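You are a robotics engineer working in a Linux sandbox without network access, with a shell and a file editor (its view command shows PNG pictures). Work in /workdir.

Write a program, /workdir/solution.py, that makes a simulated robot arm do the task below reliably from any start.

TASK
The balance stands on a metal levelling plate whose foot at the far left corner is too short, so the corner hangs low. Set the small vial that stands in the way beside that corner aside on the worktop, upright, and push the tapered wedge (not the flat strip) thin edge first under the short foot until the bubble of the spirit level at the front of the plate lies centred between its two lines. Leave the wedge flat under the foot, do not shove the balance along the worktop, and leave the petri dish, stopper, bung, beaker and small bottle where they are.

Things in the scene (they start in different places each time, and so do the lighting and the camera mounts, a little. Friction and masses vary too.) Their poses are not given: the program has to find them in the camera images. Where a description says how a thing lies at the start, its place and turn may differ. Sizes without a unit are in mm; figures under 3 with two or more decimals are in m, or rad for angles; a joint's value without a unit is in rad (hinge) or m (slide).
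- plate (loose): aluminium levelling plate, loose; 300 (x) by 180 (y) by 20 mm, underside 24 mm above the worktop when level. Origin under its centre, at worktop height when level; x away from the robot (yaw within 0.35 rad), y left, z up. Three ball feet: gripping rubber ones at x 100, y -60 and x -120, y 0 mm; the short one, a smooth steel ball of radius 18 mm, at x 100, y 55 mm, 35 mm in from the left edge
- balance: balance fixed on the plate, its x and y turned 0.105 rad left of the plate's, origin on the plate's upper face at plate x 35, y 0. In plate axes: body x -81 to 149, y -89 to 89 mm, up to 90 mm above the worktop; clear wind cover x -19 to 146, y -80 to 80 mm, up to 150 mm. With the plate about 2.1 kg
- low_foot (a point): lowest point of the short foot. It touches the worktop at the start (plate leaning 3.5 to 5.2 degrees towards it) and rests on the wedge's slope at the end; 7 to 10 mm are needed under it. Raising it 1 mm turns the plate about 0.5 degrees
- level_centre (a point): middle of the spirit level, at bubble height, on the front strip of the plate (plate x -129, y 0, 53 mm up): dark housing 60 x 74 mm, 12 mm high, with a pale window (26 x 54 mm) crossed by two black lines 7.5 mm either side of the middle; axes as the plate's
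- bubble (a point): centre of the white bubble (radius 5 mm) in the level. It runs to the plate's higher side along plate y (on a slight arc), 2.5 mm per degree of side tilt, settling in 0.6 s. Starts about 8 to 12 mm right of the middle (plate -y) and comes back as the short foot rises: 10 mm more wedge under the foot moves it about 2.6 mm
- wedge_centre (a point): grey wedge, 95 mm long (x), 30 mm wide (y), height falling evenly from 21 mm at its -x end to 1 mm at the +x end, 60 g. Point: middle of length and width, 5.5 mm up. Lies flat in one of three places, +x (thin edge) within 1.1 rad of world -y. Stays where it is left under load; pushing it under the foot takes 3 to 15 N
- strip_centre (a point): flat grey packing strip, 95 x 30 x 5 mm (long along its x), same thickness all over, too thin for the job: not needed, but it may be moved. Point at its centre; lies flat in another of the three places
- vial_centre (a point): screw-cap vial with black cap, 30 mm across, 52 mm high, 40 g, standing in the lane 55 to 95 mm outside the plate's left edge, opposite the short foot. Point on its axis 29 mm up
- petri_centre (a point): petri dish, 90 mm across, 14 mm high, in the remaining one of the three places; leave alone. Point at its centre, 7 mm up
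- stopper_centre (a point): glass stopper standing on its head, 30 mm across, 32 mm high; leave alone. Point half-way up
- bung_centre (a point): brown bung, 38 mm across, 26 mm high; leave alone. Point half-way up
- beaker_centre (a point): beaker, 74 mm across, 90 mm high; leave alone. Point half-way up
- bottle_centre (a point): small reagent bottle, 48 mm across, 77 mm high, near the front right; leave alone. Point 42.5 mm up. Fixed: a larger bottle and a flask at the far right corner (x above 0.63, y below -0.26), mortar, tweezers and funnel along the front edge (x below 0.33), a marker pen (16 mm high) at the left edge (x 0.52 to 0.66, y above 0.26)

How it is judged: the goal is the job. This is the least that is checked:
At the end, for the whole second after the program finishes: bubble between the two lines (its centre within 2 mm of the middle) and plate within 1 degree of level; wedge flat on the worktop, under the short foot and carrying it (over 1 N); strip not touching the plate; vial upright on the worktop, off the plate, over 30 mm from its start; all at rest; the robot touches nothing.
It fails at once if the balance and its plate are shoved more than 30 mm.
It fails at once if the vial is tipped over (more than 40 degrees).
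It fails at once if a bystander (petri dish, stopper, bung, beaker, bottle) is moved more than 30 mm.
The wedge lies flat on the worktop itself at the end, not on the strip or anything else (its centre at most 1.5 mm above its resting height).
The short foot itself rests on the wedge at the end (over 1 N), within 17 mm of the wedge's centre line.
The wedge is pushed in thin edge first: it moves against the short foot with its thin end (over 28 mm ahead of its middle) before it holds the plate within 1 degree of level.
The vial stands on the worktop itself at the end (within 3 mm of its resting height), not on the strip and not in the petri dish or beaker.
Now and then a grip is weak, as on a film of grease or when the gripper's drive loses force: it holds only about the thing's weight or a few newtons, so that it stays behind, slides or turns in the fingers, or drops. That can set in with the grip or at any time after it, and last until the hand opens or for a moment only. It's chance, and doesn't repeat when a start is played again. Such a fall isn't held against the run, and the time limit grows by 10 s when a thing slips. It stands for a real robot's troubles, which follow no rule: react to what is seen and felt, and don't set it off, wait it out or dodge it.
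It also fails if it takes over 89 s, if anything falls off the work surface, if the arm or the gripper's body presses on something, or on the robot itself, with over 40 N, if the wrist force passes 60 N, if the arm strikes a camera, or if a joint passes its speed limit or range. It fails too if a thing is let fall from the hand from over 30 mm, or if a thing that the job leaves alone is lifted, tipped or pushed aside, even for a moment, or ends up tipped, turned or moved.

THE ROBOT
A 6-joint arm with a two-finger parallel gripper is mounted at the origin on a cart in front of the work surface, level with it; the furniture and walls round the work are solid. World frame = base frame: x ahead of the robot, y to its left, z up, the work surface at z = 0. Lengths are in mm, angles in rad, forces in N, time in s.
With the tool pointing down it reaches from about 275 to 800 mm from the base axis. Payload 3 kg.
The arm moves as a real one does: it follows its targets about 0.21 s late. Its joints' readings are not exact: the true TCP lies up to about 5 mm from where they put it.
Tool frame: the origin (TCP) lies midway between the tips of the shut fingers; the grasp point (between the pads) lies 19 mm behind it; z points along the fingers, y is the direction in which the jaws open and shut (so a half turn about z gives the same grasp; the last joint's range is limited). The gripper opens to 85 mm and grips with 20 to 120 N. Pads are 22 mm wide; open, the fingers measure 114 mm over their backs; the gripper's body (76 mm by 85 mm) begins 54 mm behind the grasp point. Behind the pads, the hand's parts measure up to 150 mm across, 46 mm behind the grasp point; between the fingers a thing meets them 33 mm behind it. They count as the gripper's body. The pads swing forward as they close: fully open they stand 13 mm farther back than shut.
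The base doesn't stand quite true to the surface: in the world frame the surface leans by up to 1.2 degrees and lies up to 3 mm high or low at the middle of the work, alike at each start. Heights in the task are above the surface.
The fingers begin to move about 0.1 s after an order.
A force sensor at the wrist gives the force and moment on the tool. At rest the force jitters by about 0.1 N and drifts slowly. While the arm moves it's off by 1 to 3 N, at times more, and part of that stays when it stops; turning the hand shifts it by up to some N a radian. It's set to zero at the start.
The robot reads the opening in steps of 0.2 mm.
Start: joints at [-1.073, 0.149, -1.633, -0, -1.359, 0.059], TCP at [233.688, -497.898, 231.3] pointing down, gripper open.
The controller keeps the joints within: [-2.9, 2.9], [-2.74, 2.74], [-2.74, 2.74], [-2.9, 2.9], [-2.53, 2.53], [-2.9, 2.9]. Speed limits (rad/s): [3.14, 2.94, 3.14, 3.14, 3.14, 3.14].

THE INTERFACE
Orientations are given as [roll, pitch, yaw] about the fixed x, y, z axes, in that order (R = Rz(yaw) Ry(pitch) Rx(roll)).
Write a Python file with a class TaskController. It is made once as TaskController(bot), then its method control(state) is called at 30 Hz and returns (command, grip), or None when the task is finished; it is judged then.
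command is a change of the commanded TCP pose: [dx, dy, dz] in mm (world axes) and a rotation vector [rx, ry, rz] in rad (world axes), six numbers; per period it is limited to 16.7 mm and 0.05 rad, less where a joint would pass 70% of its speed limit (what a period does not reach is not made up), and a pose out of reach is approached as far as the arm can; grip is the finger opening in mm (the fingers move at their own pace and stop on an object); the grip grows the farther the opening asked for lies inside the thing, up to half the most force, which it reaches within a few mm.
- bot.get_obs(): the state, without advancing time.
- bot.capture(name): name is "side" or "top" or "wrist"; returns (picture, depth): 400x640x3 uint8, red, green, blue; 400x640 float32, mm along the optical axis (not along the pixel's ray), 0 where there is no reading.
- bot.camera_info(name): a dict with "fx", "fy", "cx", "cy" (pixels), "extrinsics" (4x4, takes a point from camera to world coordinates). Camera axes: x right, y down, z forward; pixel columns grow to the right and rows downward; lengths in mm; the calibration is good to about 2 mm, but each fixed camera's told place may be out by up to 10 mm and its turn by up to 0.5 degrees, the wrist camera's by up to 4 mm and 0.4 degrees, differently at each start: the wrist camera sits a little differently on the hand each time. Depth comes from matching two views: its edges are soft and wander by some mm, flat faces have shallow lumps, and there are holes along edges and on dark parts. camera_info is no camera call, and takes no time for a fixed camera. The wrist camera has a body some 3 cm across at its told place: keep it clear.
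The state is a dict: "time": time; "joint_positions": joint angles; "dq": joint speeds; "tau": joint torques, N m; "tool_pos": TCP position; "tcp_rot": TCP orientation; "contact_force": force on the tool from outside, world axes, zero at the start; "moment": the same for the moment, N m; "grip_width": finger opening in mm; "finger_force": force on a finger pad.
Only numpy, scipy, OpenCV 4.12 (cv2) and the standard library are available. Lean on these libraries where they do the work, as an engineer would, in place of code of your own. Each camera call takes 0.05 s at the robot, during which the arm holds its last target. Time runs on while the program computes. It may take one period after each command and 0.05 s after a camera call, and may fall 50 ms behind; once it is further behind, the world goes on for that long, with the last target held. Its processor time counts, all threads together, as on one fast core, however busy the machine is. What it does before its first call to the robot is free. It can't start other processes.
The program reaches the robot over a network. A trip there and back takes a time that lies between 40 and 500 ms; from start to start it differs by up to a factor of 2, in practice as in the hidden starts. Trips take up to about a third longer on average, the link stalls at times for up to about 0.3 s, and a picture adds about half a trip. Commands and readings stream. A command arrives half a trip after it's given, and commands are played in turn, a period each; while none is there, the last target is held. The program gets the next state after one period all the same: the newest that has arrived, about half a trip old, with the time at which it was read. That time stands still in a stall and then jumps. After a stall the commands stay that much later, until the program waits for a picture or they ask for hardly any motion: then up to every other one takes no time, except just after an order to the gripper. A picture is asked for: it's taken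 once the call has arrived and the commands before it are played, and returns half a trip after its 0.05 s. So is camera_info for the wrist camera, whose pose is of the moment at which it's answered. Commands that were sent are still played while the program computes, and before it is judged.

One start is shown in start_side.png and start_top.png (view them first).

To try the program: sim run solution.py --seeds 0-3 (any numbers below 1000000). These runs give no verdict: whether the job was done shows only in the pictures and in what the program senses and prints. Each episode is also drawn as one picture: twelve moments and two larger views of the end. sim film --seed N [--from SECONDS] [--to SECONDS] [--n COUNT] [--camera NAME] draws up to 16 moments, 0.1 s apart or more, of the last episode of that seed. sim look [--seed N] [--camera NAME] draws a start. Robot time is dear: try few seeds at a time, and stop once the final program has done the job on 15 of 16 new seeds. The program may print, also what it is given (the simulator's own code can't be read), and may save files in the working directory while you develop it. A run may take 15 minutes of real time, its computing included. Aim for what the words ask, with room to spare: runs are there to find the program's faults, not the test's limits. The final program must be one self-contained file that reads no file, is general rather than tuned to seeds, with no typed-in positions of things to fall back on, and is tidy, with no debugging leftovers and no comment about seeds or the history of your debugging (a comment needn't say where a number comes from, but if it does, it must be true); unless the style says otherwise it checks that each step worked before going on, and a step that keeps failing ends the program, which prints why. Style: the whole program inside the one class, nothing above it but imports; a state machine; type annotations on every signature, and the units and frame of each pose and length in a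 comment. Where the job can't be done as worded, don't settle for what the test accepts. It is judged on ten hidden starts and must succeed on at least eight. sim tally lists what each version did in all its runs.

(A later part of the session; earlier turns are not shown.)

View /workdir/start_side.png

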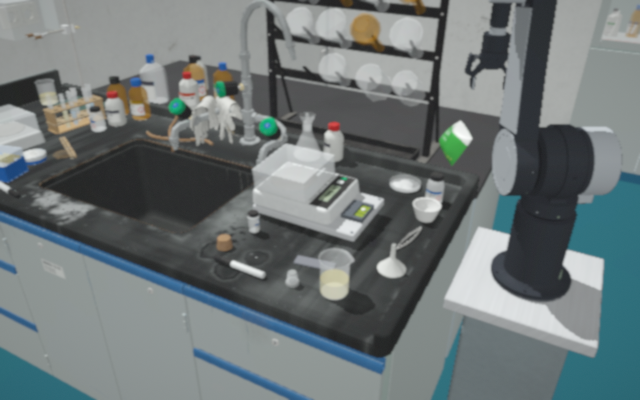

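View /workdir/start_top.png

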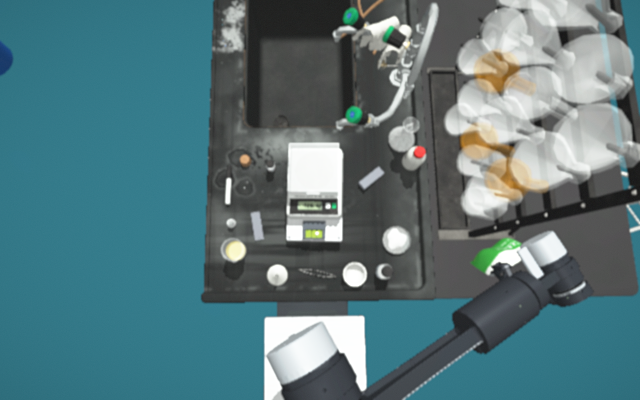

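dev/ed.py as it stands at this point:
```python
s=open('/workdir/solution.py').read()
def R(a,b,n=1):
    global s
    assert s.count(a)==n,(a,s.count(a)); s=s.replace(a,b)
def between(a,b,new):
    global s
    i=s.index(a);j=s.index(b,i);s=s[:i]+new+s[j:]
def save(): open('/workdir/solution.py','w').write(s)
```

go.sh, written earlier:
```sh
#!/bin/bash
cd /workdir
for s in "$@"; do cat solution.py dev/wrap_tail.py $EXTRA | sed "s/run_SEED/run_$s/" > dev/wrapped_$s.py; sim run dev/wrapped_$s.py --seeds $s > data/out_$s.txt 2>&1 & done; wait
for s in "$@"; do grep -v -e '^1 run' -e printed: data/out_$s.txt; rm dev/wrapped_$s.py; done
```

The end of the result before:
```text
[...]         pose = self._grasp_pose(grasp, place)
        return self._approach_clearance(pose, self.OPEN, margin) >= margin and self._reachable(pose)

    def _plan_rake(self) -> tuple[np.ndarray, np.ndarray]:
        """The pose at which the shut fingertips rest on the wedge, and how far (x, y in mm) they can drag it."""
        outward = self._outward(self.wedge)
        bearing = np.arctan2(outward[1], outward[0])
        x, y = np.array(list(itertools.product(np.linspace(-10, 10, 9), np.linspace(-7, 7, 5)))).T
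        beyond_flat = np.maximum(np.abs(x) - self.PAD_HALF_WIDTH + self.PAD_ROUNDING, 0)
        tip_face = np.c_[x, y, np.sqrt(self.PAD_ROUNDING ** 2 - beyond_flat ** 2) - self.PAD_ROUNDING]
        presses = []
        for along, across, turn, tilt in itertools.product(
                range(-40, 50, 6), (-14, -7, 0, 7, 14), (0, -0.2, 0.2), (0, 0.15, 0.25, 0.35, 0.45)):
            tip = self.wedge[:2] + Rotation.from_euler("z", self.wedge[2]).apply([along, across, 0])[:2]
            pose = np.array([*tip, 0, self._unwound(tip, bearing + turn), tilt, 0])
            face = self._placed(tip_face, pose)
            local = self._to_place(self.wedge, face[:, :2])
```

```bash
cd /workdir/dev; python3 - <<'E'
from ed import *
R("""        self.opening = opening
        yield from self._approach(self._raised(pose, 3))""","""        self.opening = self.release_opening = opening
        yield from self._approach(self._raised(pose, 3))""")
R('self.opening = max(self.OPEN, self.state["grip_width"] + 12)','self.opening = max(self.release_opening, self.state["grip_width"] + 12)')
R("        self.held: Optional","        self.release_opening = self.OPEN                    # finger opening to let go with, mm\n        self.held: Optional")
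R("room = min(self._approach_clearance(put, self.OPEN, 5), self._gap_to_things(pusher))","""room = min(self._approach_clearance(put, self.OPEN, 5),
                       self._gap_to_things(np.vstack([pusher, self._wedge_points(place)])))""")
R("        across_arm = np.cross(","        # The arm, still at its start, is left out: it is what stands high over the line from base to TCP.\n        across_arm = np.cross(")
R("# the plate's front strip gives a better direction","# the plate's front strip gives a better direction")
R("            yaw += np.arctan2(self.lean * 100 + np.mean(np.percentile(y[strip], [5, 95])), x[strip].mean()) - np.pi\n",
  "            middle = np.mean(np.percentile(y[strip], [5, 95])) + 100 * self.lean    # it leans 100 mm lower down\n            yaw += np.arctan2(middle, x[strip].mean()) - np.pi\n")
R("# it leans 100 mm lower down","# the cover, 100 mm higher, leans left")
R("    LAST_JOINT_LIMIT","    LAST_JOINT_LIMIT")
R("# mm, no pulling back or last-second push within this","# mm off that is left if too far in, or if time is short")
R("# the same, averaged over the way from the start","# the same, on average from the start to level")
save()
E
awk 'length>120{print FNR": "length}' ../solution.py; ./go.sh 60
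```

```text
622: 122
seed 60: ran (39.77 s, 1.32 s of it while the program computed)
  peaks (forces smoothed over 0.04 s; joint_speed as a share of its limit): {'wrist_N': 17.31, 'joint_speed': 0.42}
    [0.0] survey
       mount [  69.24   10.28 -143.84] plate [587.31  28.73   0.25] hints [array([572.5, 197.5])]
    [0.0] measure_plate
       plate [576.59  29.07   0.24] [-10.73   0.34  -0.01] bubble -9.62 vial [111.76 175.28]
    [5.5] move_vial
       grip [643.35 219.96  17.     1.58   0.3    0.  ]
       lower to 17.0: False at 19.5 0.4s [-3.42  3.96 -1.07]
       width 27.7 59.0
       lower to 18.0: False at 20.5 0.7s [-3.23  3.42 -1.07]
    [12.9] check_vial
       vial [198.09 153.53]
    [14.6] find_wedge
       wedge [ 26.39 164.06] heading -1.235
    [15.2] carry_wedge
       route z [18. 55.]
       grip [558.69 201.39   3.68   2.15   0.15   0.  ]
       lower to 3.7: False at 6.1 0.4s [-4.09  2.77 -0.33]
       width 28.2 61.2
       lower to 4.7: False at 7.0 0.9s [-3.87  3.33 -1.34]
       lower to 4.7: False at 7.1 1.3s [-3.67  3.82 -1.29]
    [28.0] find_wedge
       wedge [101.09 120.66] heading -1.579
    [29.1] push_wedge
       pushed to [100.88 122.77] Fmax 10.6
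    [36.5] check_level
       bubble -0.56
    done at 38.3 s: the bubble is -0.56 mm off the middle
seed 60 drawn, picture: /workdir/pics/film_58_60.png
```

```bash
cd /workdir/dev; python3 - <<'E'
from ed import *
R("            middle = np.mean(np.percentile(y[strip], [5, 95])) + 100 * self.lean    # the cover, 100 mm higher, leans left\n","            cover_lean = 100 * self.lean                    # mm to the left, as its top is 100 mm higher\n            middle = np.mean(np.percentile(y[strip], [5, 95])) + cover_lean\n")
save()
E
cd ..; for s in 100 101 102 103; do sim run solution.py --seeds $s > data/f_$s.txt 2>&1 & done; wait; cat data/f_10[0-3].txt | grep -v -e '^1 run' -e printed:
```

```text
seed 100: ran (55.12 s, 1.27 s of it while the program computed)
  peaks (forces smoothed over 0.04 s; joint_speed as a share of its limit): {'wrist_N': 20.73, 'joint_speed': 0.4}
    done at 53.8 s: the bubble is -0.44 mm off the middle
seed 100 drawn, picture: /workdir/pics/film_59_100.png
seed 101: ran (43.0 s, 1.34 s of it while the program computed)
  peaks (forces smoothed over 0.04 s; joint_speed as a share of its limit): {'wrist_N': 15.56, 'joint_speed': 0.41}
    done at 41.7 s: the bubble is -0.24 mm off the middle
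seed 101 drawn, picture: /workdir/pics/film_61_101.png
seed 102: ran (38.71 s, 1.3 s of it while the program computed)
  peaks (forces smoothed over 0.04 s; joint_speed as a share of its limit): {'wrist_N': 22.03, 'joint_speed': 0.37}
    done at 37.4 s: the bubble is -0.11 mm off the middle
seed 102 drawn, picture: /workdir/pics/film_62_102.png
seed 103: ran (54.02 s, 1.63 s of it while the program computed)
  peaks (forces smoothed over 0.04 s; joint_speed as a share of its limit): {'wrist_N': 22.02, 'joint_speed': 0.42}
    23.2 s, carry_wedge: the wedge slipped out of the fingers
    done at 52.7 s: the bubble is +0.04 mm off the middle
seed 103 drawn, picture: /workdir/pics/film_60_103.png
```

```bash
cd /workdir; for s in 104 105 106 107; do sim run solution.py --seeds $s > data/f_$s.txt 2>&1 & done; wait; cat data/f_10[4-7].txt | grep -v -e '^1 run' -e printed:
cat > dev/ends.py <<'E'
import sys,glob,cv2,numpy as np,subprocess
rows=[]
for s in sys.argv[1:]:
    f=sorted(glob.glob(f'/workdir/pics/film_*_{s}.png'),key=lambda f:int(f.split('_')[-2]))[-1];im=cv2.imread(f)
    st=cv2.imread(subprocess.run(['sim','look','--seed',s,'--camera','top'],capture_output=True,text=True).stdout.split()[-1])
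    st=cv2.resize(st[100:310,195:445],(500,420),interpolation=cv2.INTER_CUBIC)
    top=im[675:1125,600:];top=cv2.resize(top[112:349,164:445],(500,420),interpolation=cv2.INTER_CUBIC)
    top=np.clip(top*1.5,0,255).astype('u1');cv2.putText(st,s,(5,25),0,0.8,(0,255,255),2)
    rows.append(np.hstack([st,top,cv2.resize(im[675:1125,:600],(560,420))]))
cv2.imwrite('/workdir/pics/a.png',np.vstack(rows))
E
python3 dev/ends.py 100 101 102 103
```

View /workdir/pics/a.png

```text
seed 104: ran (53.66 s, 1.38 s of it while the program computed)
  peaks (forces smoothed over 0.04 s; joint_speed as a share of its limit): {'wrist_N': 19.8, 'joint_speed': 0.46}
    done at 52.3 s: the bubble is -0.11 mm off the middle
seed 104 drawn, picture: /workdir/pics/film_63_104.png
seed 105: ran (50.81 s, 1.33 s of it while the program computed)
  peaks (forces smoothed over 0.04 s; joint_speed as a share of its limit): {'wrist_N': 22.67, 'joint_speed': 0.42}
    done at 49.5 s: the bubble is -0.13 mm off the middle
seed 105 drawn, picture: /workdir/pics/film_66_105.png
seed 106: ran (41.18 s, 1.28 s of it while the program computed)
  peaks (forces smoothed over 0.04 s; joint_speed as a share of its limit): {'wrist_N': 23.0, 'joint_speed': 0.41}
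    done at 39.8 s: the bubble is -0.65 mm off the middle
seed 106 drawn, picture: /workdir/pics/film_65_106.png
seed 107: ran (61.63 s, 1.93 s of it while the program computed)
  peaks (forces smoothed over 0.04 s; joint_speed as a share of its limit): {'wrist_N': 23.02, 'joint_speed': 0.41}
    done at 60.3 s: the bubble is -0.30 mm off the middle
seed 107 drawn, picture: /workdir/pics/film_64_107.png
```

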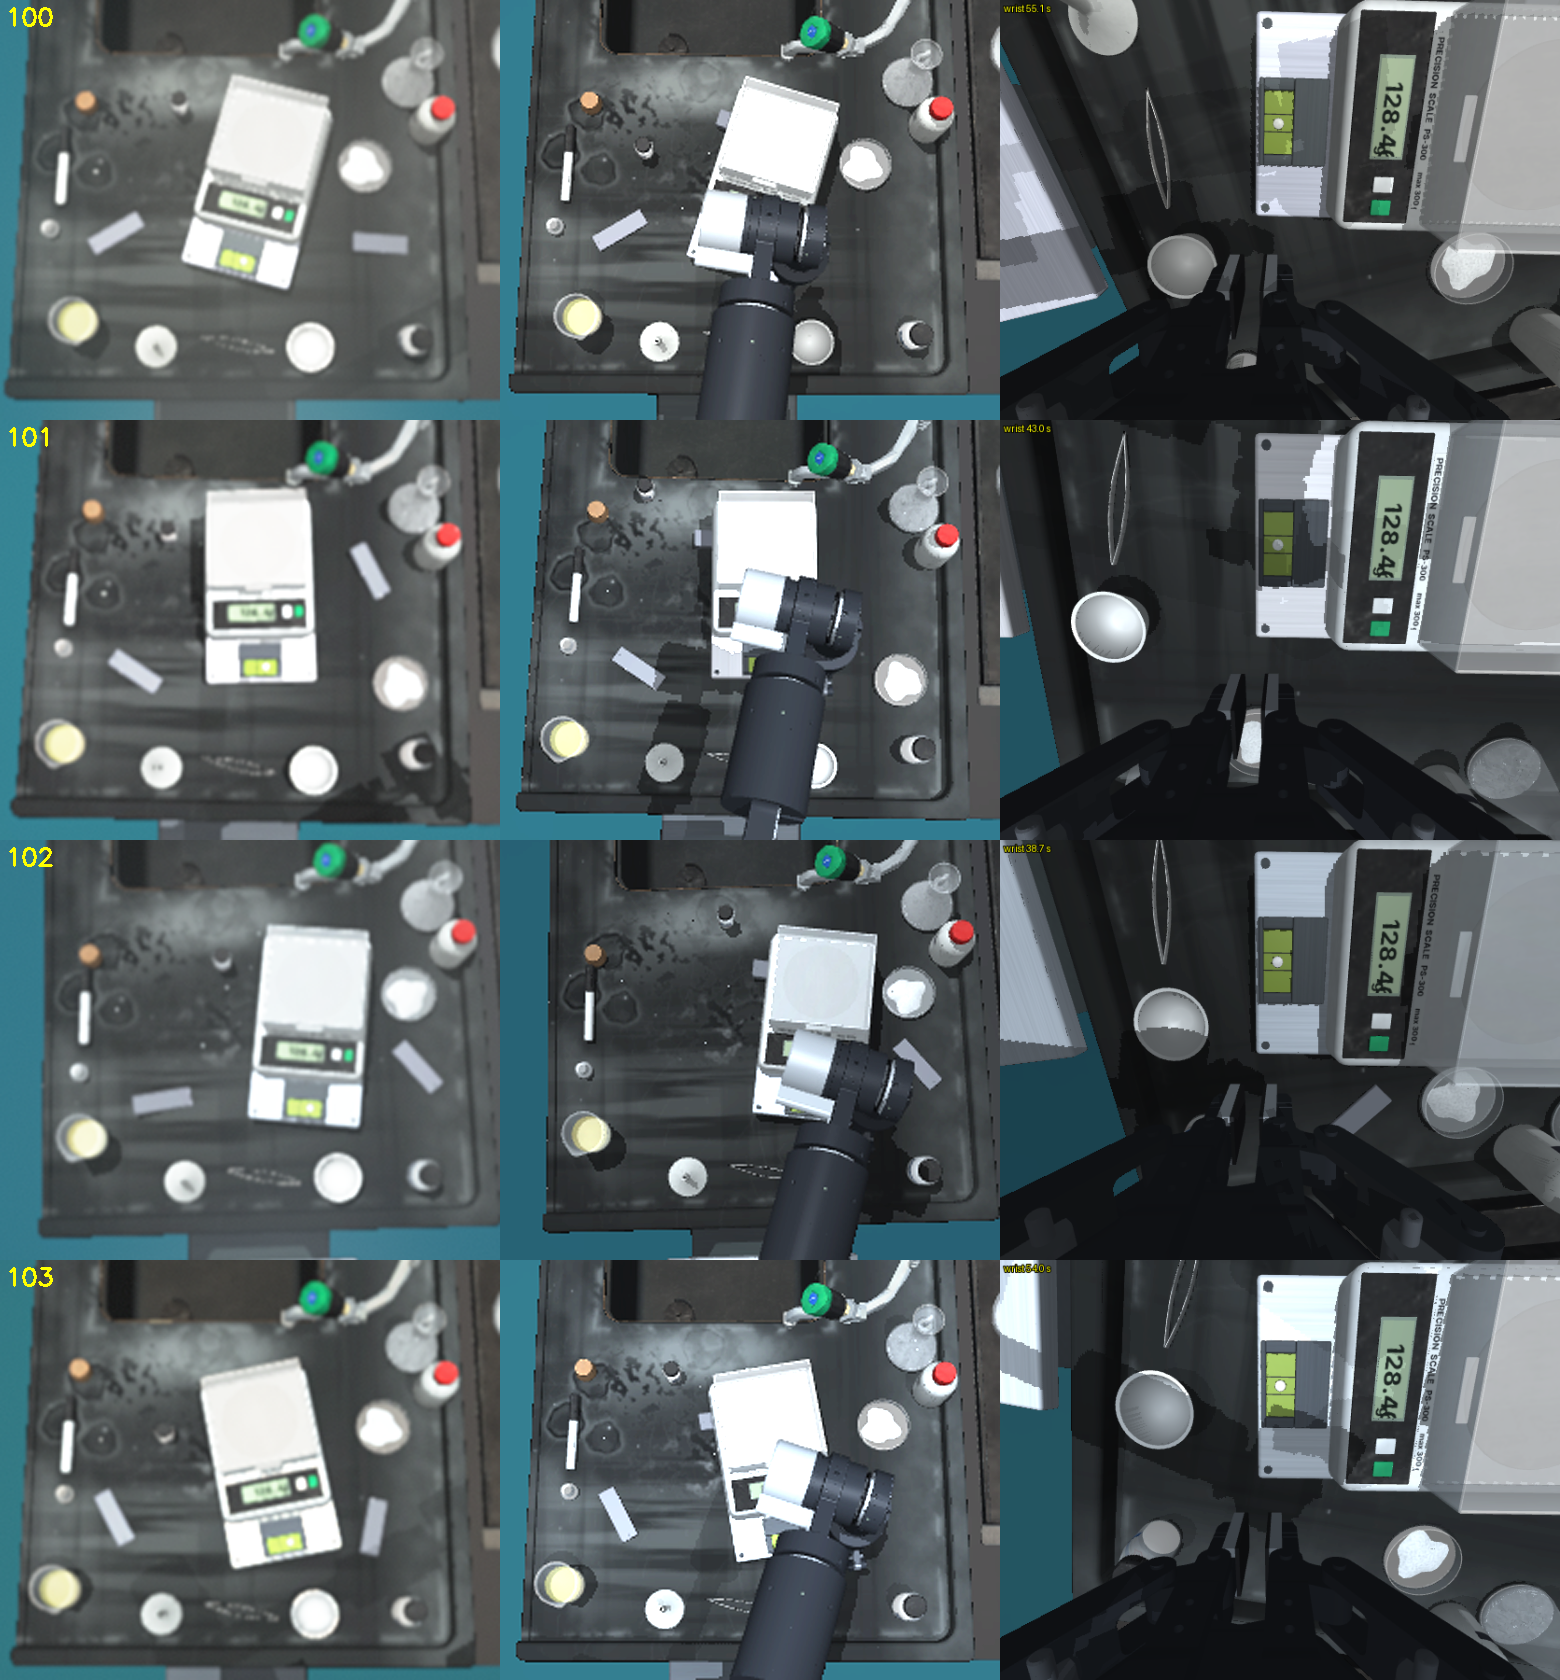

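```bash
cd /workdir; for b in "108 109 110 111" "112 113 114 115"; do for s in $b; do sim run solution.py --seeds $s > data/f_$s.txt 2>&1 & done; wait; done; cat data/f_10[89].txt data/f_11[0-5].txt | grep -v -e '^1 run' -e printed:
python3 dev/ends.py 104 105 106 107; cp pics/a.png pics/e1.png; python3 dev/ends.py 108 109 110 111; cp pics/a.png pics/e2.png; python3 dev/ends.py 112 113 114 115; cp pics/a.png pics/e3.png
```

View /workdir/pics/e1.png

View /workdir/pics/e2.png

View /workdir/pics/e3.png

```text
seed 108: ran (38.81 s, 1.42 s of it while the program computed)
  peaks (forces smoothed over 0.04 s; joint_speed as a share of its limit): {'wrist_N': 19.76, 'joint_speed': 0.39}
    done at 37.5 s: the bubble is -0.57 mm off the middle
seed 108 drawn, picture: /workdir/pics/film_69_108.png
seed 109: ran (47.81 s, 1.63 s of it while the program computed)
  peaks (forces smoothed over 0.04 s; joint_speed as a share of its limit): {'wrist_N': 16.62, 'joint_speed': 0.43}
    done at 46.5 s: the bubble is +0.03 mm off the middle
seed 109 drawn, picture: /workdir/pics/film_68_109.png
seed 110: ran (45.83 s, 1.28 s of it while the program computed)
  peaks (forces smoothed over 0.04 s; joint_speed as a share of its limit): {'wrist_N': 18.9, 'joint_speed': 0.4}
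    done at 44.5 s: the bubble is +0.21 mm off the middle
seed 110 drawn, picture: /workdir/pics/film_70_110.png
seed 111: ran (44.33 s, 1.24 s of it while the program computed)
  peaks (forces smoothed over 0.04 s; joint_speed as a share of its limit): {'wrist_N': 21.43, 'joint_speed': 0.36}
    done at 43.0 s: the bubble is -0.03 mm off the middle
seed 111 drawn, picture: /workdir/pics/film_67_111.png
seed 112: ran (44.89 s, 1.23 s of it while the program computed)
  peaks (forces smoothed over 0.04 s; joint_speed as a share of its limit): {'wrist_N': 19.26, 'joint_speed': 0.44}
    done at 43.5 s: the bubble is +0.42 mm off the middle
seed 112 drawn, picture: /workdir/pics/film_74_112.png
seed 113: ran (39.61 s, 1.39 s of it while the program computed)
  peaks (forces smoothed over 0.04 s; joint_speed as a share of its limit): {'wrist_N': 22.92, 'joint_speed': 0.4}
    done at 38.3 s: the bubble is -0.61 mm off the middle
seed 113 drawn, picture: /workdir/pics/film_71_113.png
seed 114: ran (46.28 s, 1.26 s of it while the program computed)
  peaks (forces smoothed over 0.04 s; joint_speed as a share of its limit): {'wrist_N': 22.28, 'joint_speed': 0.45}
    done at 44.9 s: the bubble is -0.29 mm off the middle
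seed 114 drawn, picture: /workdir/pics/film_72_114.png
seed 115: ran (47.71 s, 1.48 s of it while the program computed)
  peaks (forces smoothed over 0.04 s; joint_speed as a share of its limit): {'wrist_N': 22.37, 'joint_speed': 0.37}
    done at 46.4 s: the bubble is -0.28 mm off the middle
seed 115 drawn, picture: /workdir/pics/film_73_115.png
```

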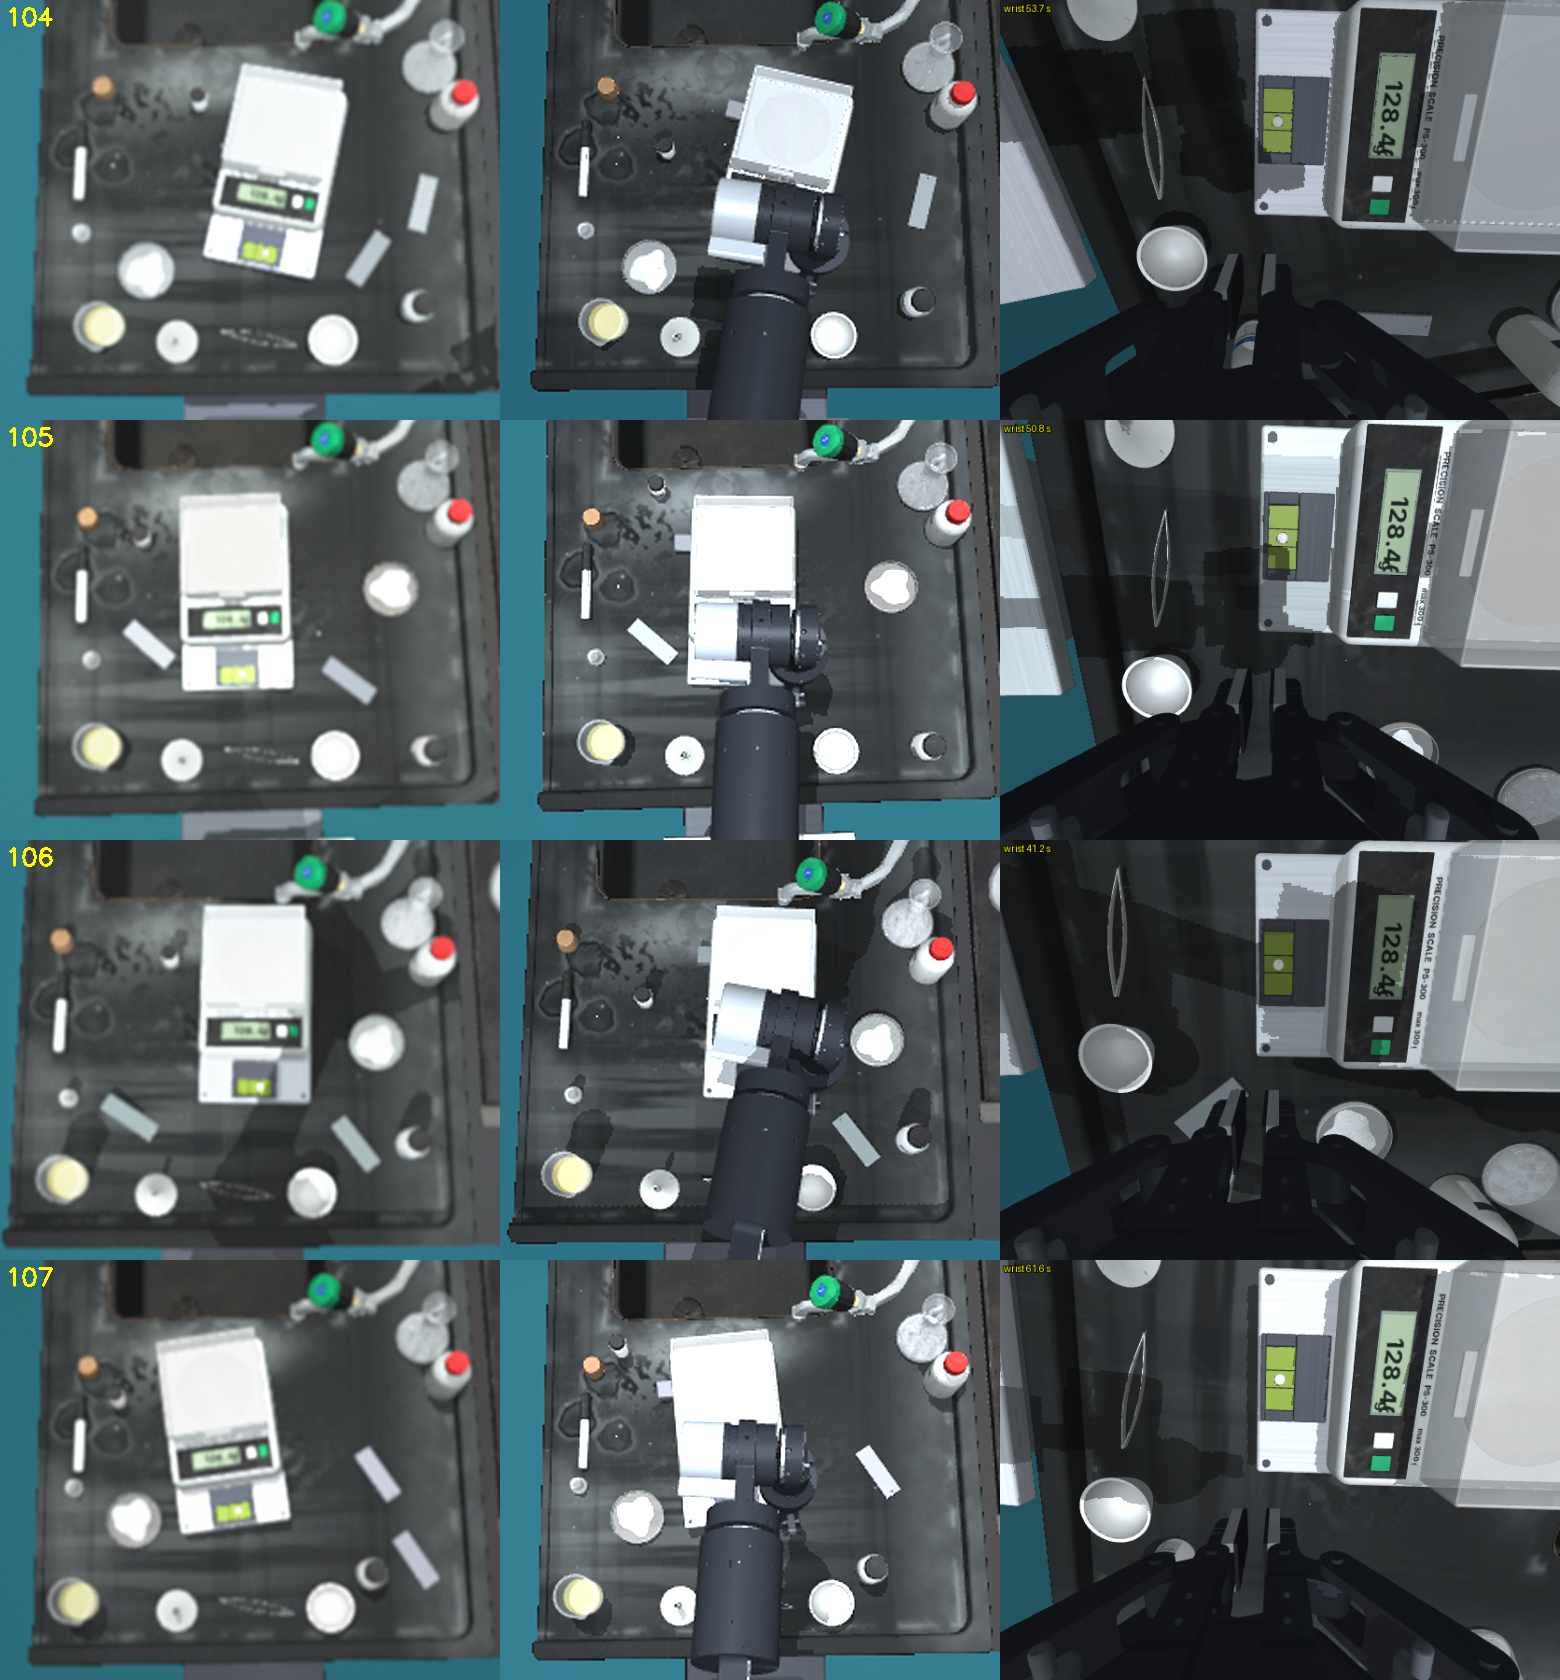

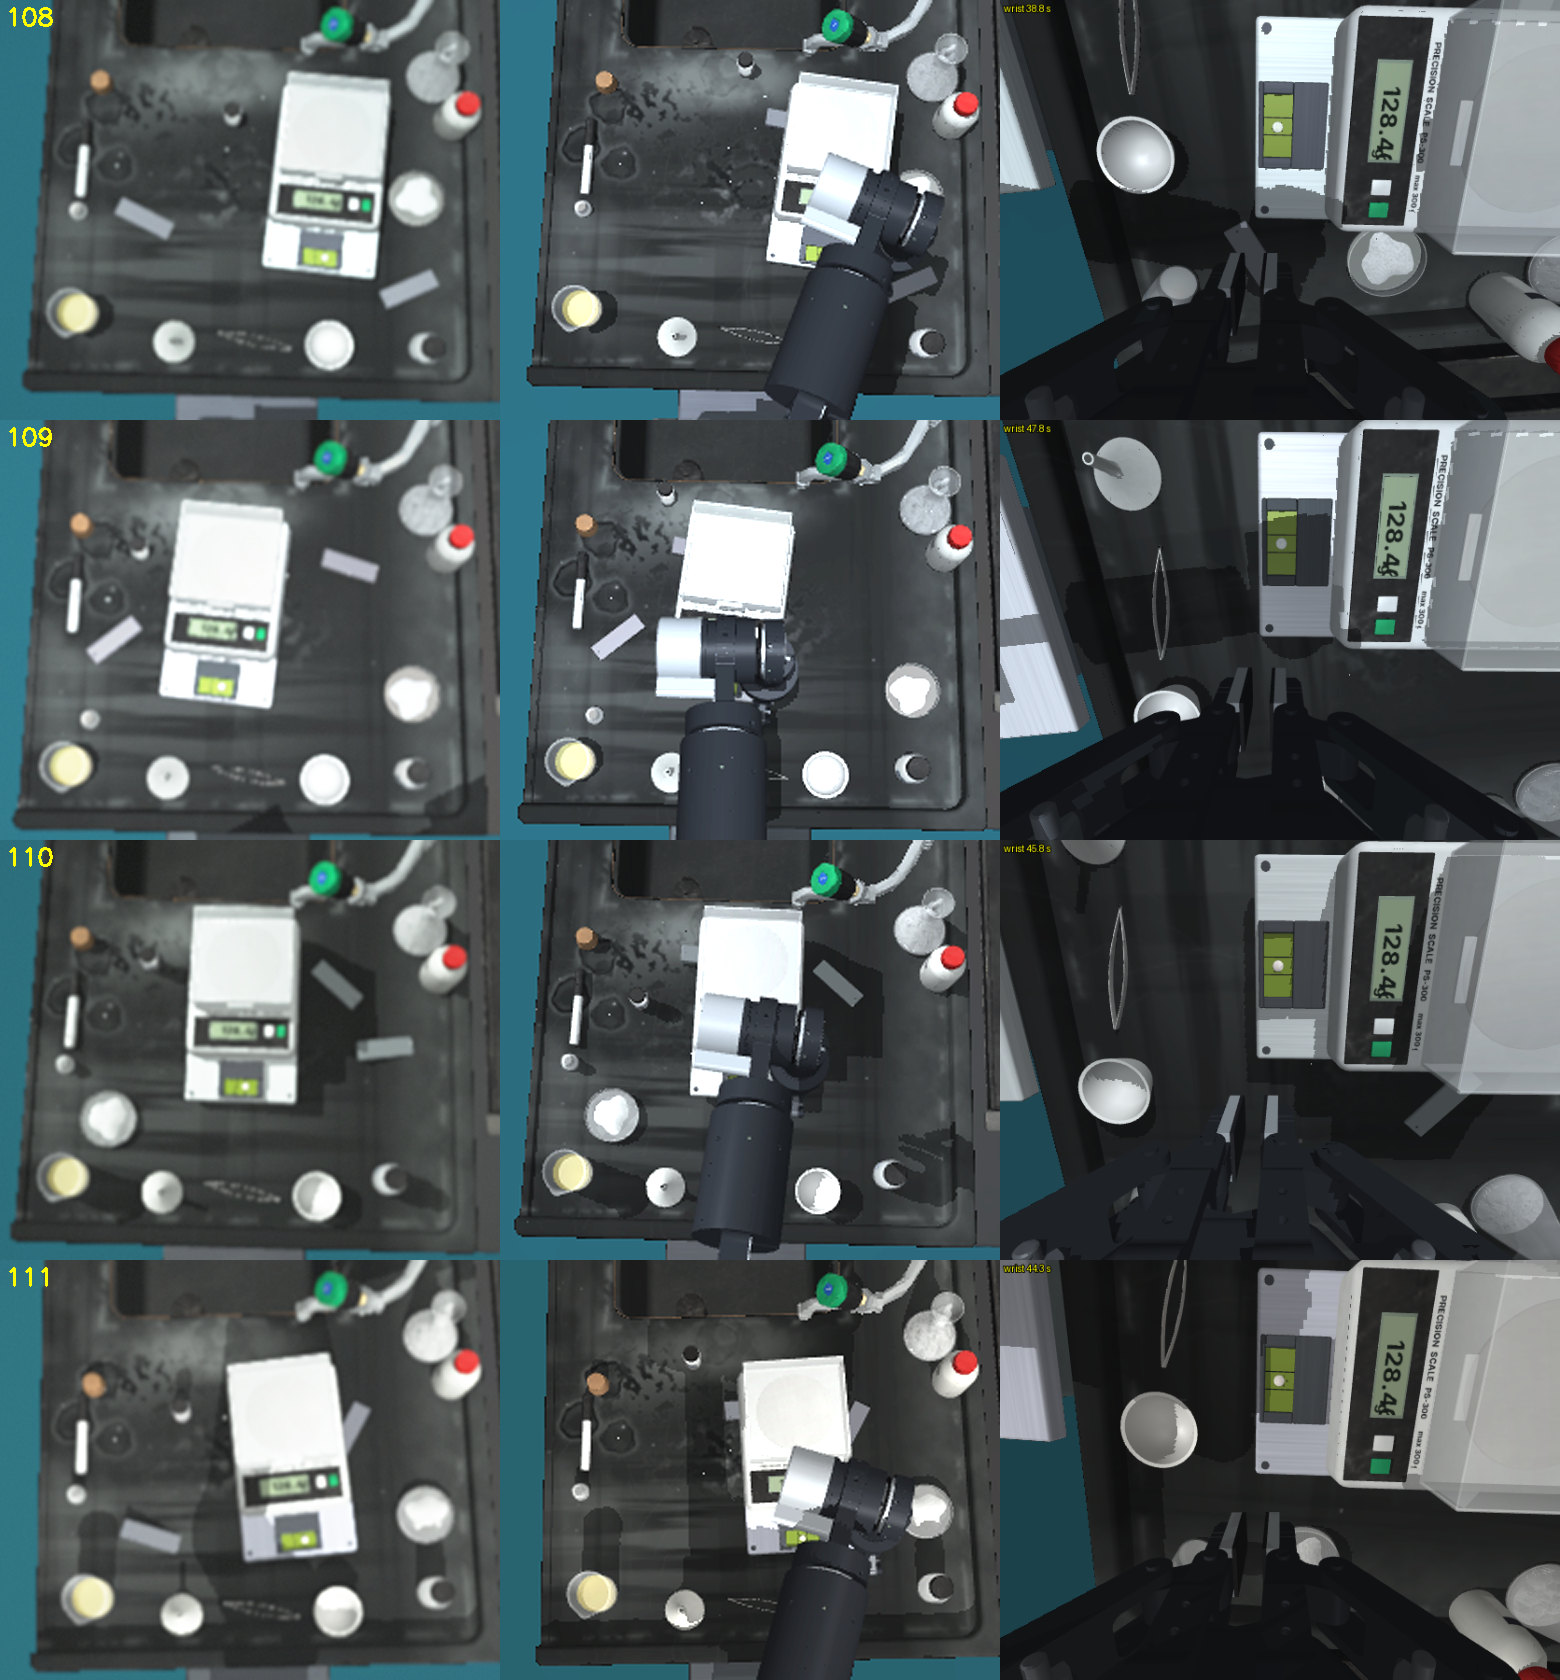

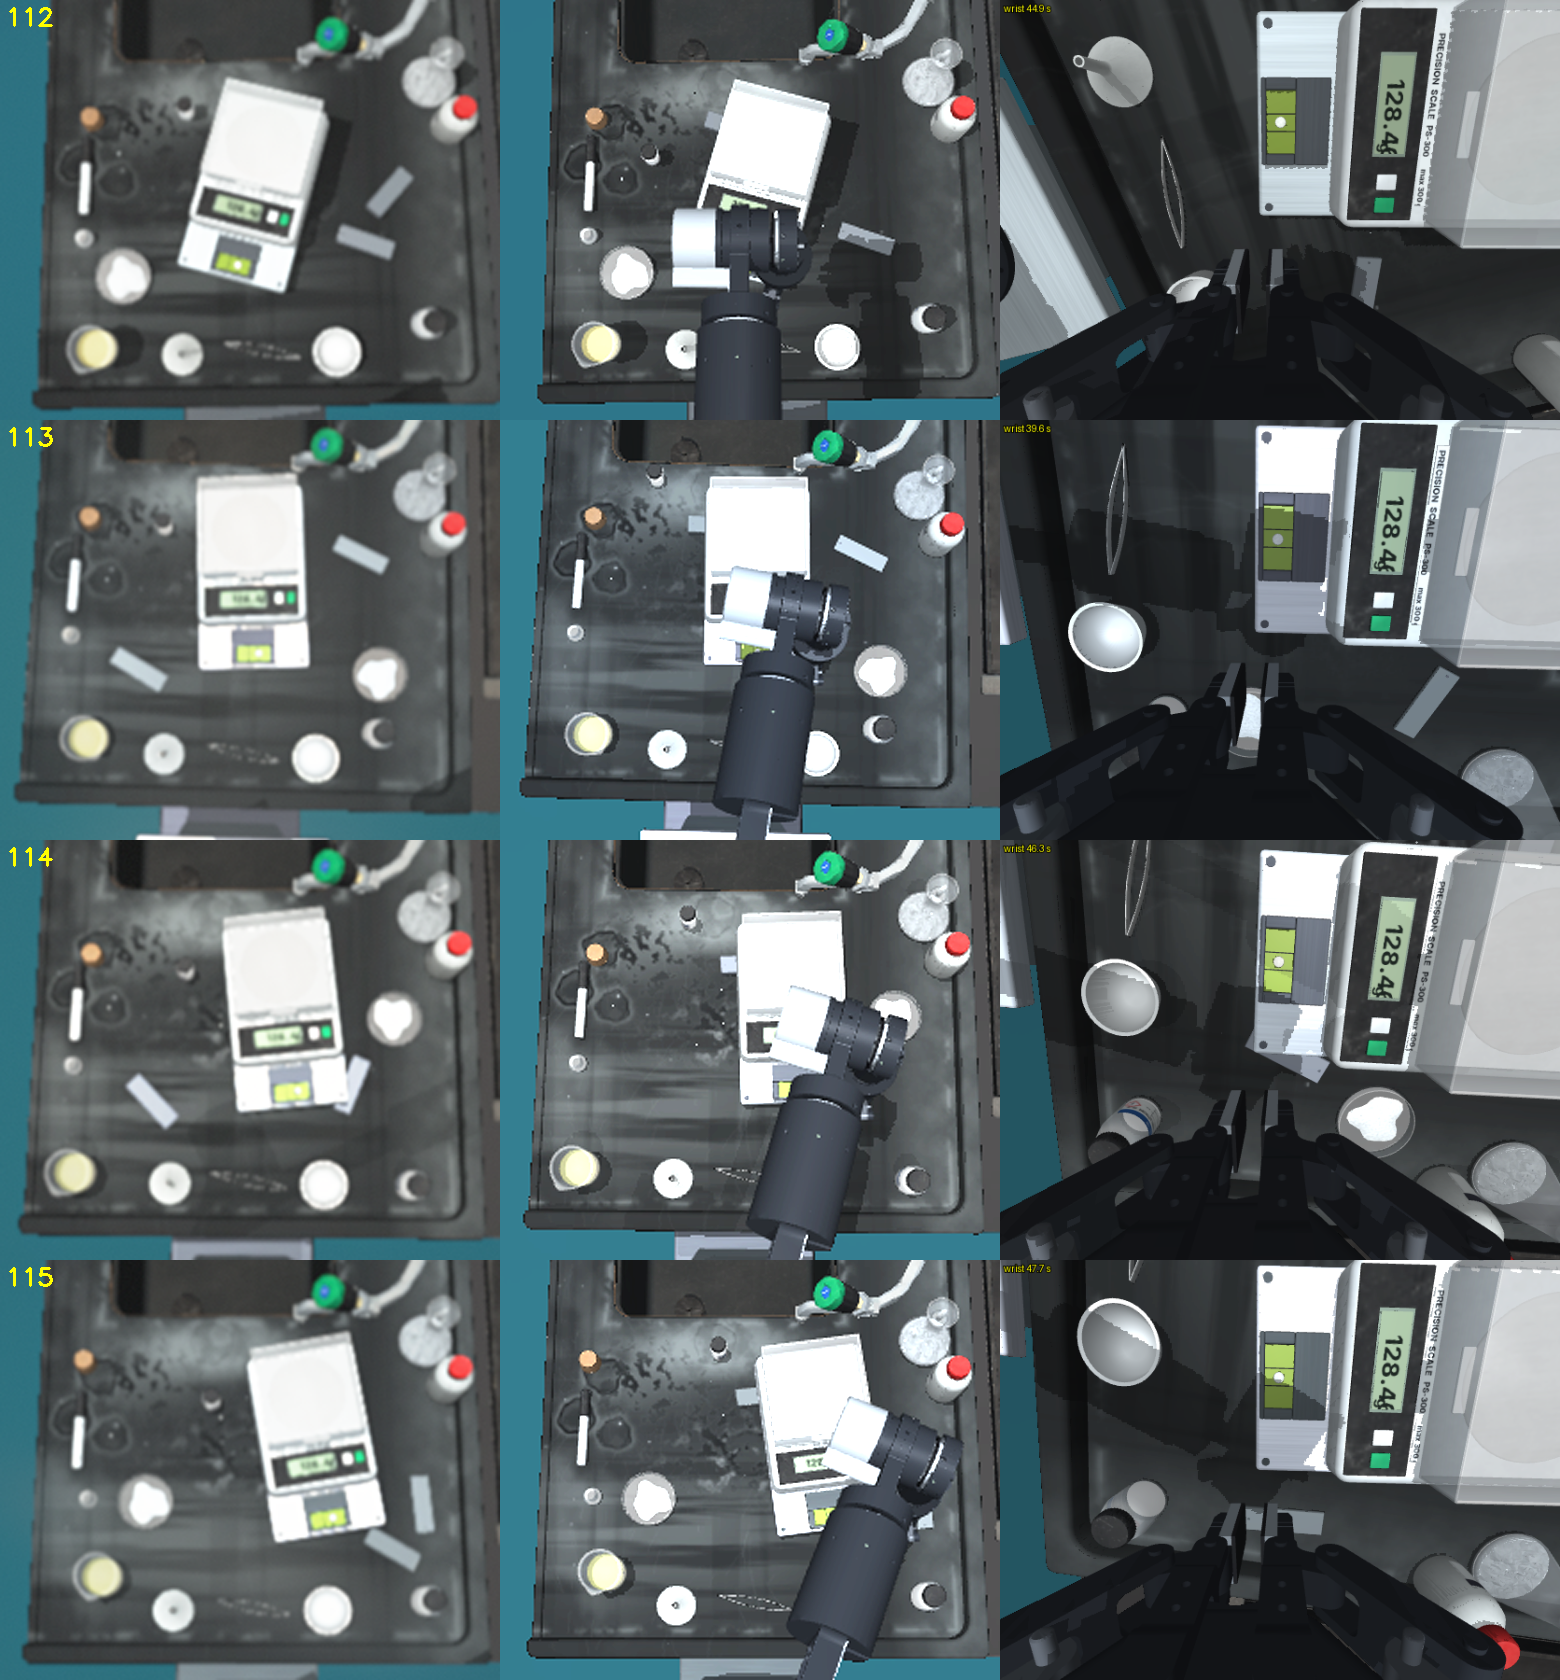

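```bash
cd /workdir; sim tally | tail -8; python3 - <<'E'
import ast
t=ast.parse(open('solution.py').read())
print([type(n).__name__ for n in t.body])
for n in ast.walk(t):
    if isinstance(n,ast.Lambda): print('lambda',n.lineno)
    if isinstance(n,ast.FunctionDef) and (n.returns is None or any(a.annotation is None for a in n.args.args if a.arg!='self')): print('unannotated',n.name)
src=open('solution.py').read()
import re
for name in set(re.findall(r'def (_\w+)',src))|set(re.findall(r'\b([A-Z][A-Z_]{3,})\b',src)):
    if len(re.findall(r'\b'+name+r'\b',src))<2: print('unused',name)
E
grep -n -i -e seed -e 'open(' -e pickle solution.py; grep -n 'print(' solution.py
```

```text
version 23, dev/wrapped_26.py: 1 runs, on seeds 26; peak wrist force 5 N, highest fall 0 mm, largest shift of a thing to be left alone 0 mm
version 24, dev/wrapped_26.py: 1 runs, on seeds 26; peak wrist force 5 N, highest fall 0 mm, largest shift of a thing to be left alone 0 mm
version 25, dev/wrapped_19.py: 1 runs, on seeds 19; peak wrist force 11 N, highest fall 0 mm, largest shift of a thing to be left alone 0 mm
version 26, dev/wrapped_26.py: 1 runs, on seeds 26; peak wrist force 24 N, highest fall 0 mm, largest shift of a thing to be left alone 0 mm
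version 27, dev/wrapped_9.py: 1 runs, on seeds 9; peak wrist force 20 N, highest fall 0 mm, largest shift of a thing to be left alone 11 mm
version 28, dev/wrapped_6.py: 1 runs, on seeds 6; peak wrist force 23 N, highest fall 0 mm, largest shift of a thing to be left alone 8 mm
version 29, dev/wrapped_60.py: 1 runs, on seeds 60; peak wrist force 17 N, highest fall 0 mm, largest shift of a thing to be left alone 8 mm
version 30, solution.py as it stands: 16 runs, on seeds 100-115; peak wrist force 23 N, highest fall 6 mm, largest shift of a thing to be left alone 18 mm
['Import', 'ImportFrom', 'ImportFrom', 'Import', 'Import', 'ImportFrom', 'ImportFrom', 'ImportFrom', 'ClassDef']
unused __init__
unused MORPH_GRADIENT
unused INTER_CUBIC
183:                print(f"giving up: {name} has not worked in {allowed} tries")
188:                print(f"{self.state['time']:.1f} s, {name}: {setback}")
192:                    print(f"giving up: {setback}")
195:        print(f"done at {self.state['time']:.1f} s: the bubble is {self.bubble:+.2f} mm off the middle")
```

```bash
cd /workdir && sim tally | cut -c1-330 | tail -45; cat dev/pl.py; cat dev/go.sh; cat dev/wrap_tail.py; ls data | head -80
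```

```bash
cd /workdir && sed -n 1,620p solution.py
```

```bash
cd /workdir && sed -n 620,1250p solution.py
```

```text
versions 1-18: 47 runs
version 19, dev/wrapped_17.py: 1 runs, on seeds 17; peak wrist force 26 N, highest fall 0 mm, largest shift of a thing to be left alone 7 mm
version 20, dev/wrapped_56.py: 1 runs, on seeds 56; peak wrist force 17 N, highest fall 0 mm, largest shift of a thing to be left alone 9 mm
version 21, dev/wrapped_28.py: 1 runs, on seeds 28; peak wrist force 15 N, highest fall 0 mm, largest shift of a thing to be left alone 9 mm
version 22, dev/wrapped_7.py: 1 runs, on seeds 7; peak wrist force 17 N, highest fall 0 mm, largest shift of a thing to be left alone 11 mm
version 23, dev/wrapped_26.py: 1 runs, on seeds 26; peak wrist force 5 N, highest fall 0 mm, largest shift of a thing to be left alone 0 mm
version 24, dev/wrapped_26.py: 1 runs, on seeds 26; peak wrist force 5 N, highest fall 0 mm, largest shift of a thing to be left alone 0 mm
version 25, dev/wrapped_19.py: 1 runs, on seeds 19; peak wrist force 11 N, highest fall 0 mm, largest shift of a thing to be left alone 0 mm
version 26, dev/wrapped_26.py: 1 runs, on seeds 26; peak wrist force 24 N, highest fall 0 mm, largest shift of a thing to be left alone 0 mm
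version 27, dev/wrapped_9.py: 1 runs, on seeds 9; peak wrist force 20 N, highest fall 0 mm, largest shift of a thing to be left alone 11 mm
version 28, dev/wrapped_6.py: 1 runs, on seeds 6; peak wrist force 23 N, highest fall 0 mm, largest shift of a thing to be left alone 8 mm
version 29, dev/wrapped_60.py: 1 runs, on seeds 60; peak wrist force 17 N, highest fall 0 mm, largest shift of a thing to be left alone 8 mm
version 30, solution.py as it stands: 16 runs, on seeds 100-115; peak wrist force 23 N, highest fall 6 mm, largest shift of a thing to be left alone 18 mm
from off import *
for seed in sys.argv[1:]:
  log,views,snaps=pickle.load(open(f'../data/run_{seed}.pkl','rb'))
  c=TC(None);plate=views[-1][3]
  for name,t,v,_,lean in views:
    v=TC.View(*v);c._set_plate(plate)
    if np.linalg.norm(c._to_place(plate,v.origin[:2])-[-129,0])>60: continue
    c.bubble=c._read_level(v)[1];c._update_lean();q=c._to_plate(v.points[v.smooth])
    k=(abs(q[:,0]+19)<10)&(abs(q[:,1])<65)&(q[:,2]>100)&(q[:,2]<138)
    A=np.c_[q[k,1],q[k,2]-120,np.ones(k.sum())];w=np.linalg.lstsq(A,q[k,0],rcond=None)[0]
    print(seed,name,'bubble %.2f'%c.bubble,'cover front: yaw %.4f x %.1f'%(-w[0],w[2]),'level',c._to_plate(c._read_level(v)[0])[:2])
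#!/bin/bash
cd /workdir
for s in "$@"; do cat solution.py dev/wrap_tail.py $EXTRA | sed "s/run_SEED/run_$s/" > dev/wrapped_$s.py; sim run dev/wrapped_$s.py --seeds $s > data/out_$s.txt 2>&1 & done; wait
for s in "$@"; do grep -v -e '^1 run' -e printed: data/out_$s.txt; rm dev/wrapped_$s.py; done

import pickle, time
np.set_printoptions(precision=2,suppress=True,linewidth=200)
Base=TaskController
class TaskController(Base):
    def __init__(s,bot):
        super().__init__(bot); s.log=[]; s.views=[]; s.snaps=[]
        for k,(f,a,b) in list(s.states.items()): s.states[k]=(s.traced(k,f),a,b)
    def traced(s,k,f):
        def g():
            print(f"[{s.state['time']:.1f}] {k}"); s.name=k
            if k in('carry_wedge','move_vial'): s.snaps.append((k,{n:copy.deepcopy(v) for n,v in s.__dict__.items() if n in 'bench lane_bench plate lean plate_frame vial wedge wedge_hints heights seen bare'.split()}))
            r=yield from f()
            if k=='survey': print('   mount',s.mount[1],'plate',s.plate,'hints',s.wedge_hints)
            if k=='measure_plate': print('   plate',s.plate,s.plate-s.top_plate,'bubble %.2f'%s.bubble,'vial',s._to_place(s.plate,s.vial))
            if k=='check_vial': print('   vial',s._to_place(s.plate,s.vial))
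            if k=='find_wedge': print('   wedge',s._to_place(s.plate,s.wedge[:2]),'heading %.3f'%s._wrap(s.wedge[2]-s.plate[2]))
            if k=='check_level': print('   bubble %.2f'%s.bubble)
            if k=='push_wedge': print('   pushed to',s._to_place(s.plate,s.pushed_to[:2]),'Fmax',np.max([np.linalg.norm(l[4]) for l in s.log if l[1]==k]).round(1))
            return r
        return g
    def _look(s,*a,**k):
        v=yield from super()._look(*a,**k); s.views.append((s.name,s.state['time'],tuple(v._replace(points=v.points.astype('f4'))) if len(s.views)<12 else None,s.plate.copy(),s.lean)); return v
    def _lower(s,h,*a):
        t=s.state['time'];r=yield from super()._lower(h,*a); print('   lower to %.1f:'%h,r,'at %.1f'%s._reading()[2],'%.1fs'%(s.state['time']-t),s.state['contact_force']); return r
    def _grip(s,n,p,o):
        print('   grip',p); yield from super()._grip(n,p,o); print('   width',round(s.state['grip_width'],1),round(s.state['finger_force'],1))
    def _plan_route(s,*a):
        r=super()._plan_route(*a); print('   route z',r[::6,2].round()); return r
    def control(s,st):
        r=super().control(st)
        s.log.append((st['time'],getattr(s,'name',''),s.pose.copy(),s._reading(),st['contact_force'],st['grip_width'],st['finger_force'],st['joint_positions']))
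        if r is None: pickle.dump((s.log,[v for v in s.views if v[2]],[(k,dict(d,overhang=s.overhang)) for k,d in s.snaps]),open('/workdir/data/run_SEED.pkl','wb'))
        return r
import copy
def _pr(s):
    r=Base._plan_rake(s); print('   rake',r); return r
TaskController._plan_rake=_pr
f_100.txt
f_101.txt
f_102.txt
f_103.txt
f_104.txt
f_105.txt
f_106.txt
f_107.txt
f_108.txt
f_109.txt
f_110.txt
f_111.txt
f_112.txt
f_113.txt
f_114.txt
f_115.txt
look_15.png
look_16.png
look_17.png
look_18.png
look_19.png
look_20.png
look_21.png
look_22.png
look_23.png
look_24.png
look_25.png
look_26.png
look_27.png
look_28.png
look_29.png
look_30.png
look_31.png
look_32.png
look_33.png
look_34.png
look_35.png
look_36.png
look_37.png
look_38.png
look_39.png
look_40.png
look_41.png
look_42.png
look_43.png
look_44.png
look_45.png
look_46.png
look_47.png
look_48.png
look_49.png
look_50.png
look_51.png
look_52.png
look_53.png
look_54.png
look_55.png
look_56.png
look_57.png
look_58.png
look_59.png
look_60.png
look_61.png
look_62.png
out_15.txt
out_17.txt
out_19.txt
out_26.txt
out_28.txt
out_39.txt
out_52.txt
out_56.txt
out_6.txt
out_60.txt
out_7.txt
out_9.txt
p0_0.pkl
p1_0.pkl
run_10.pkl
run_15.pkl
```

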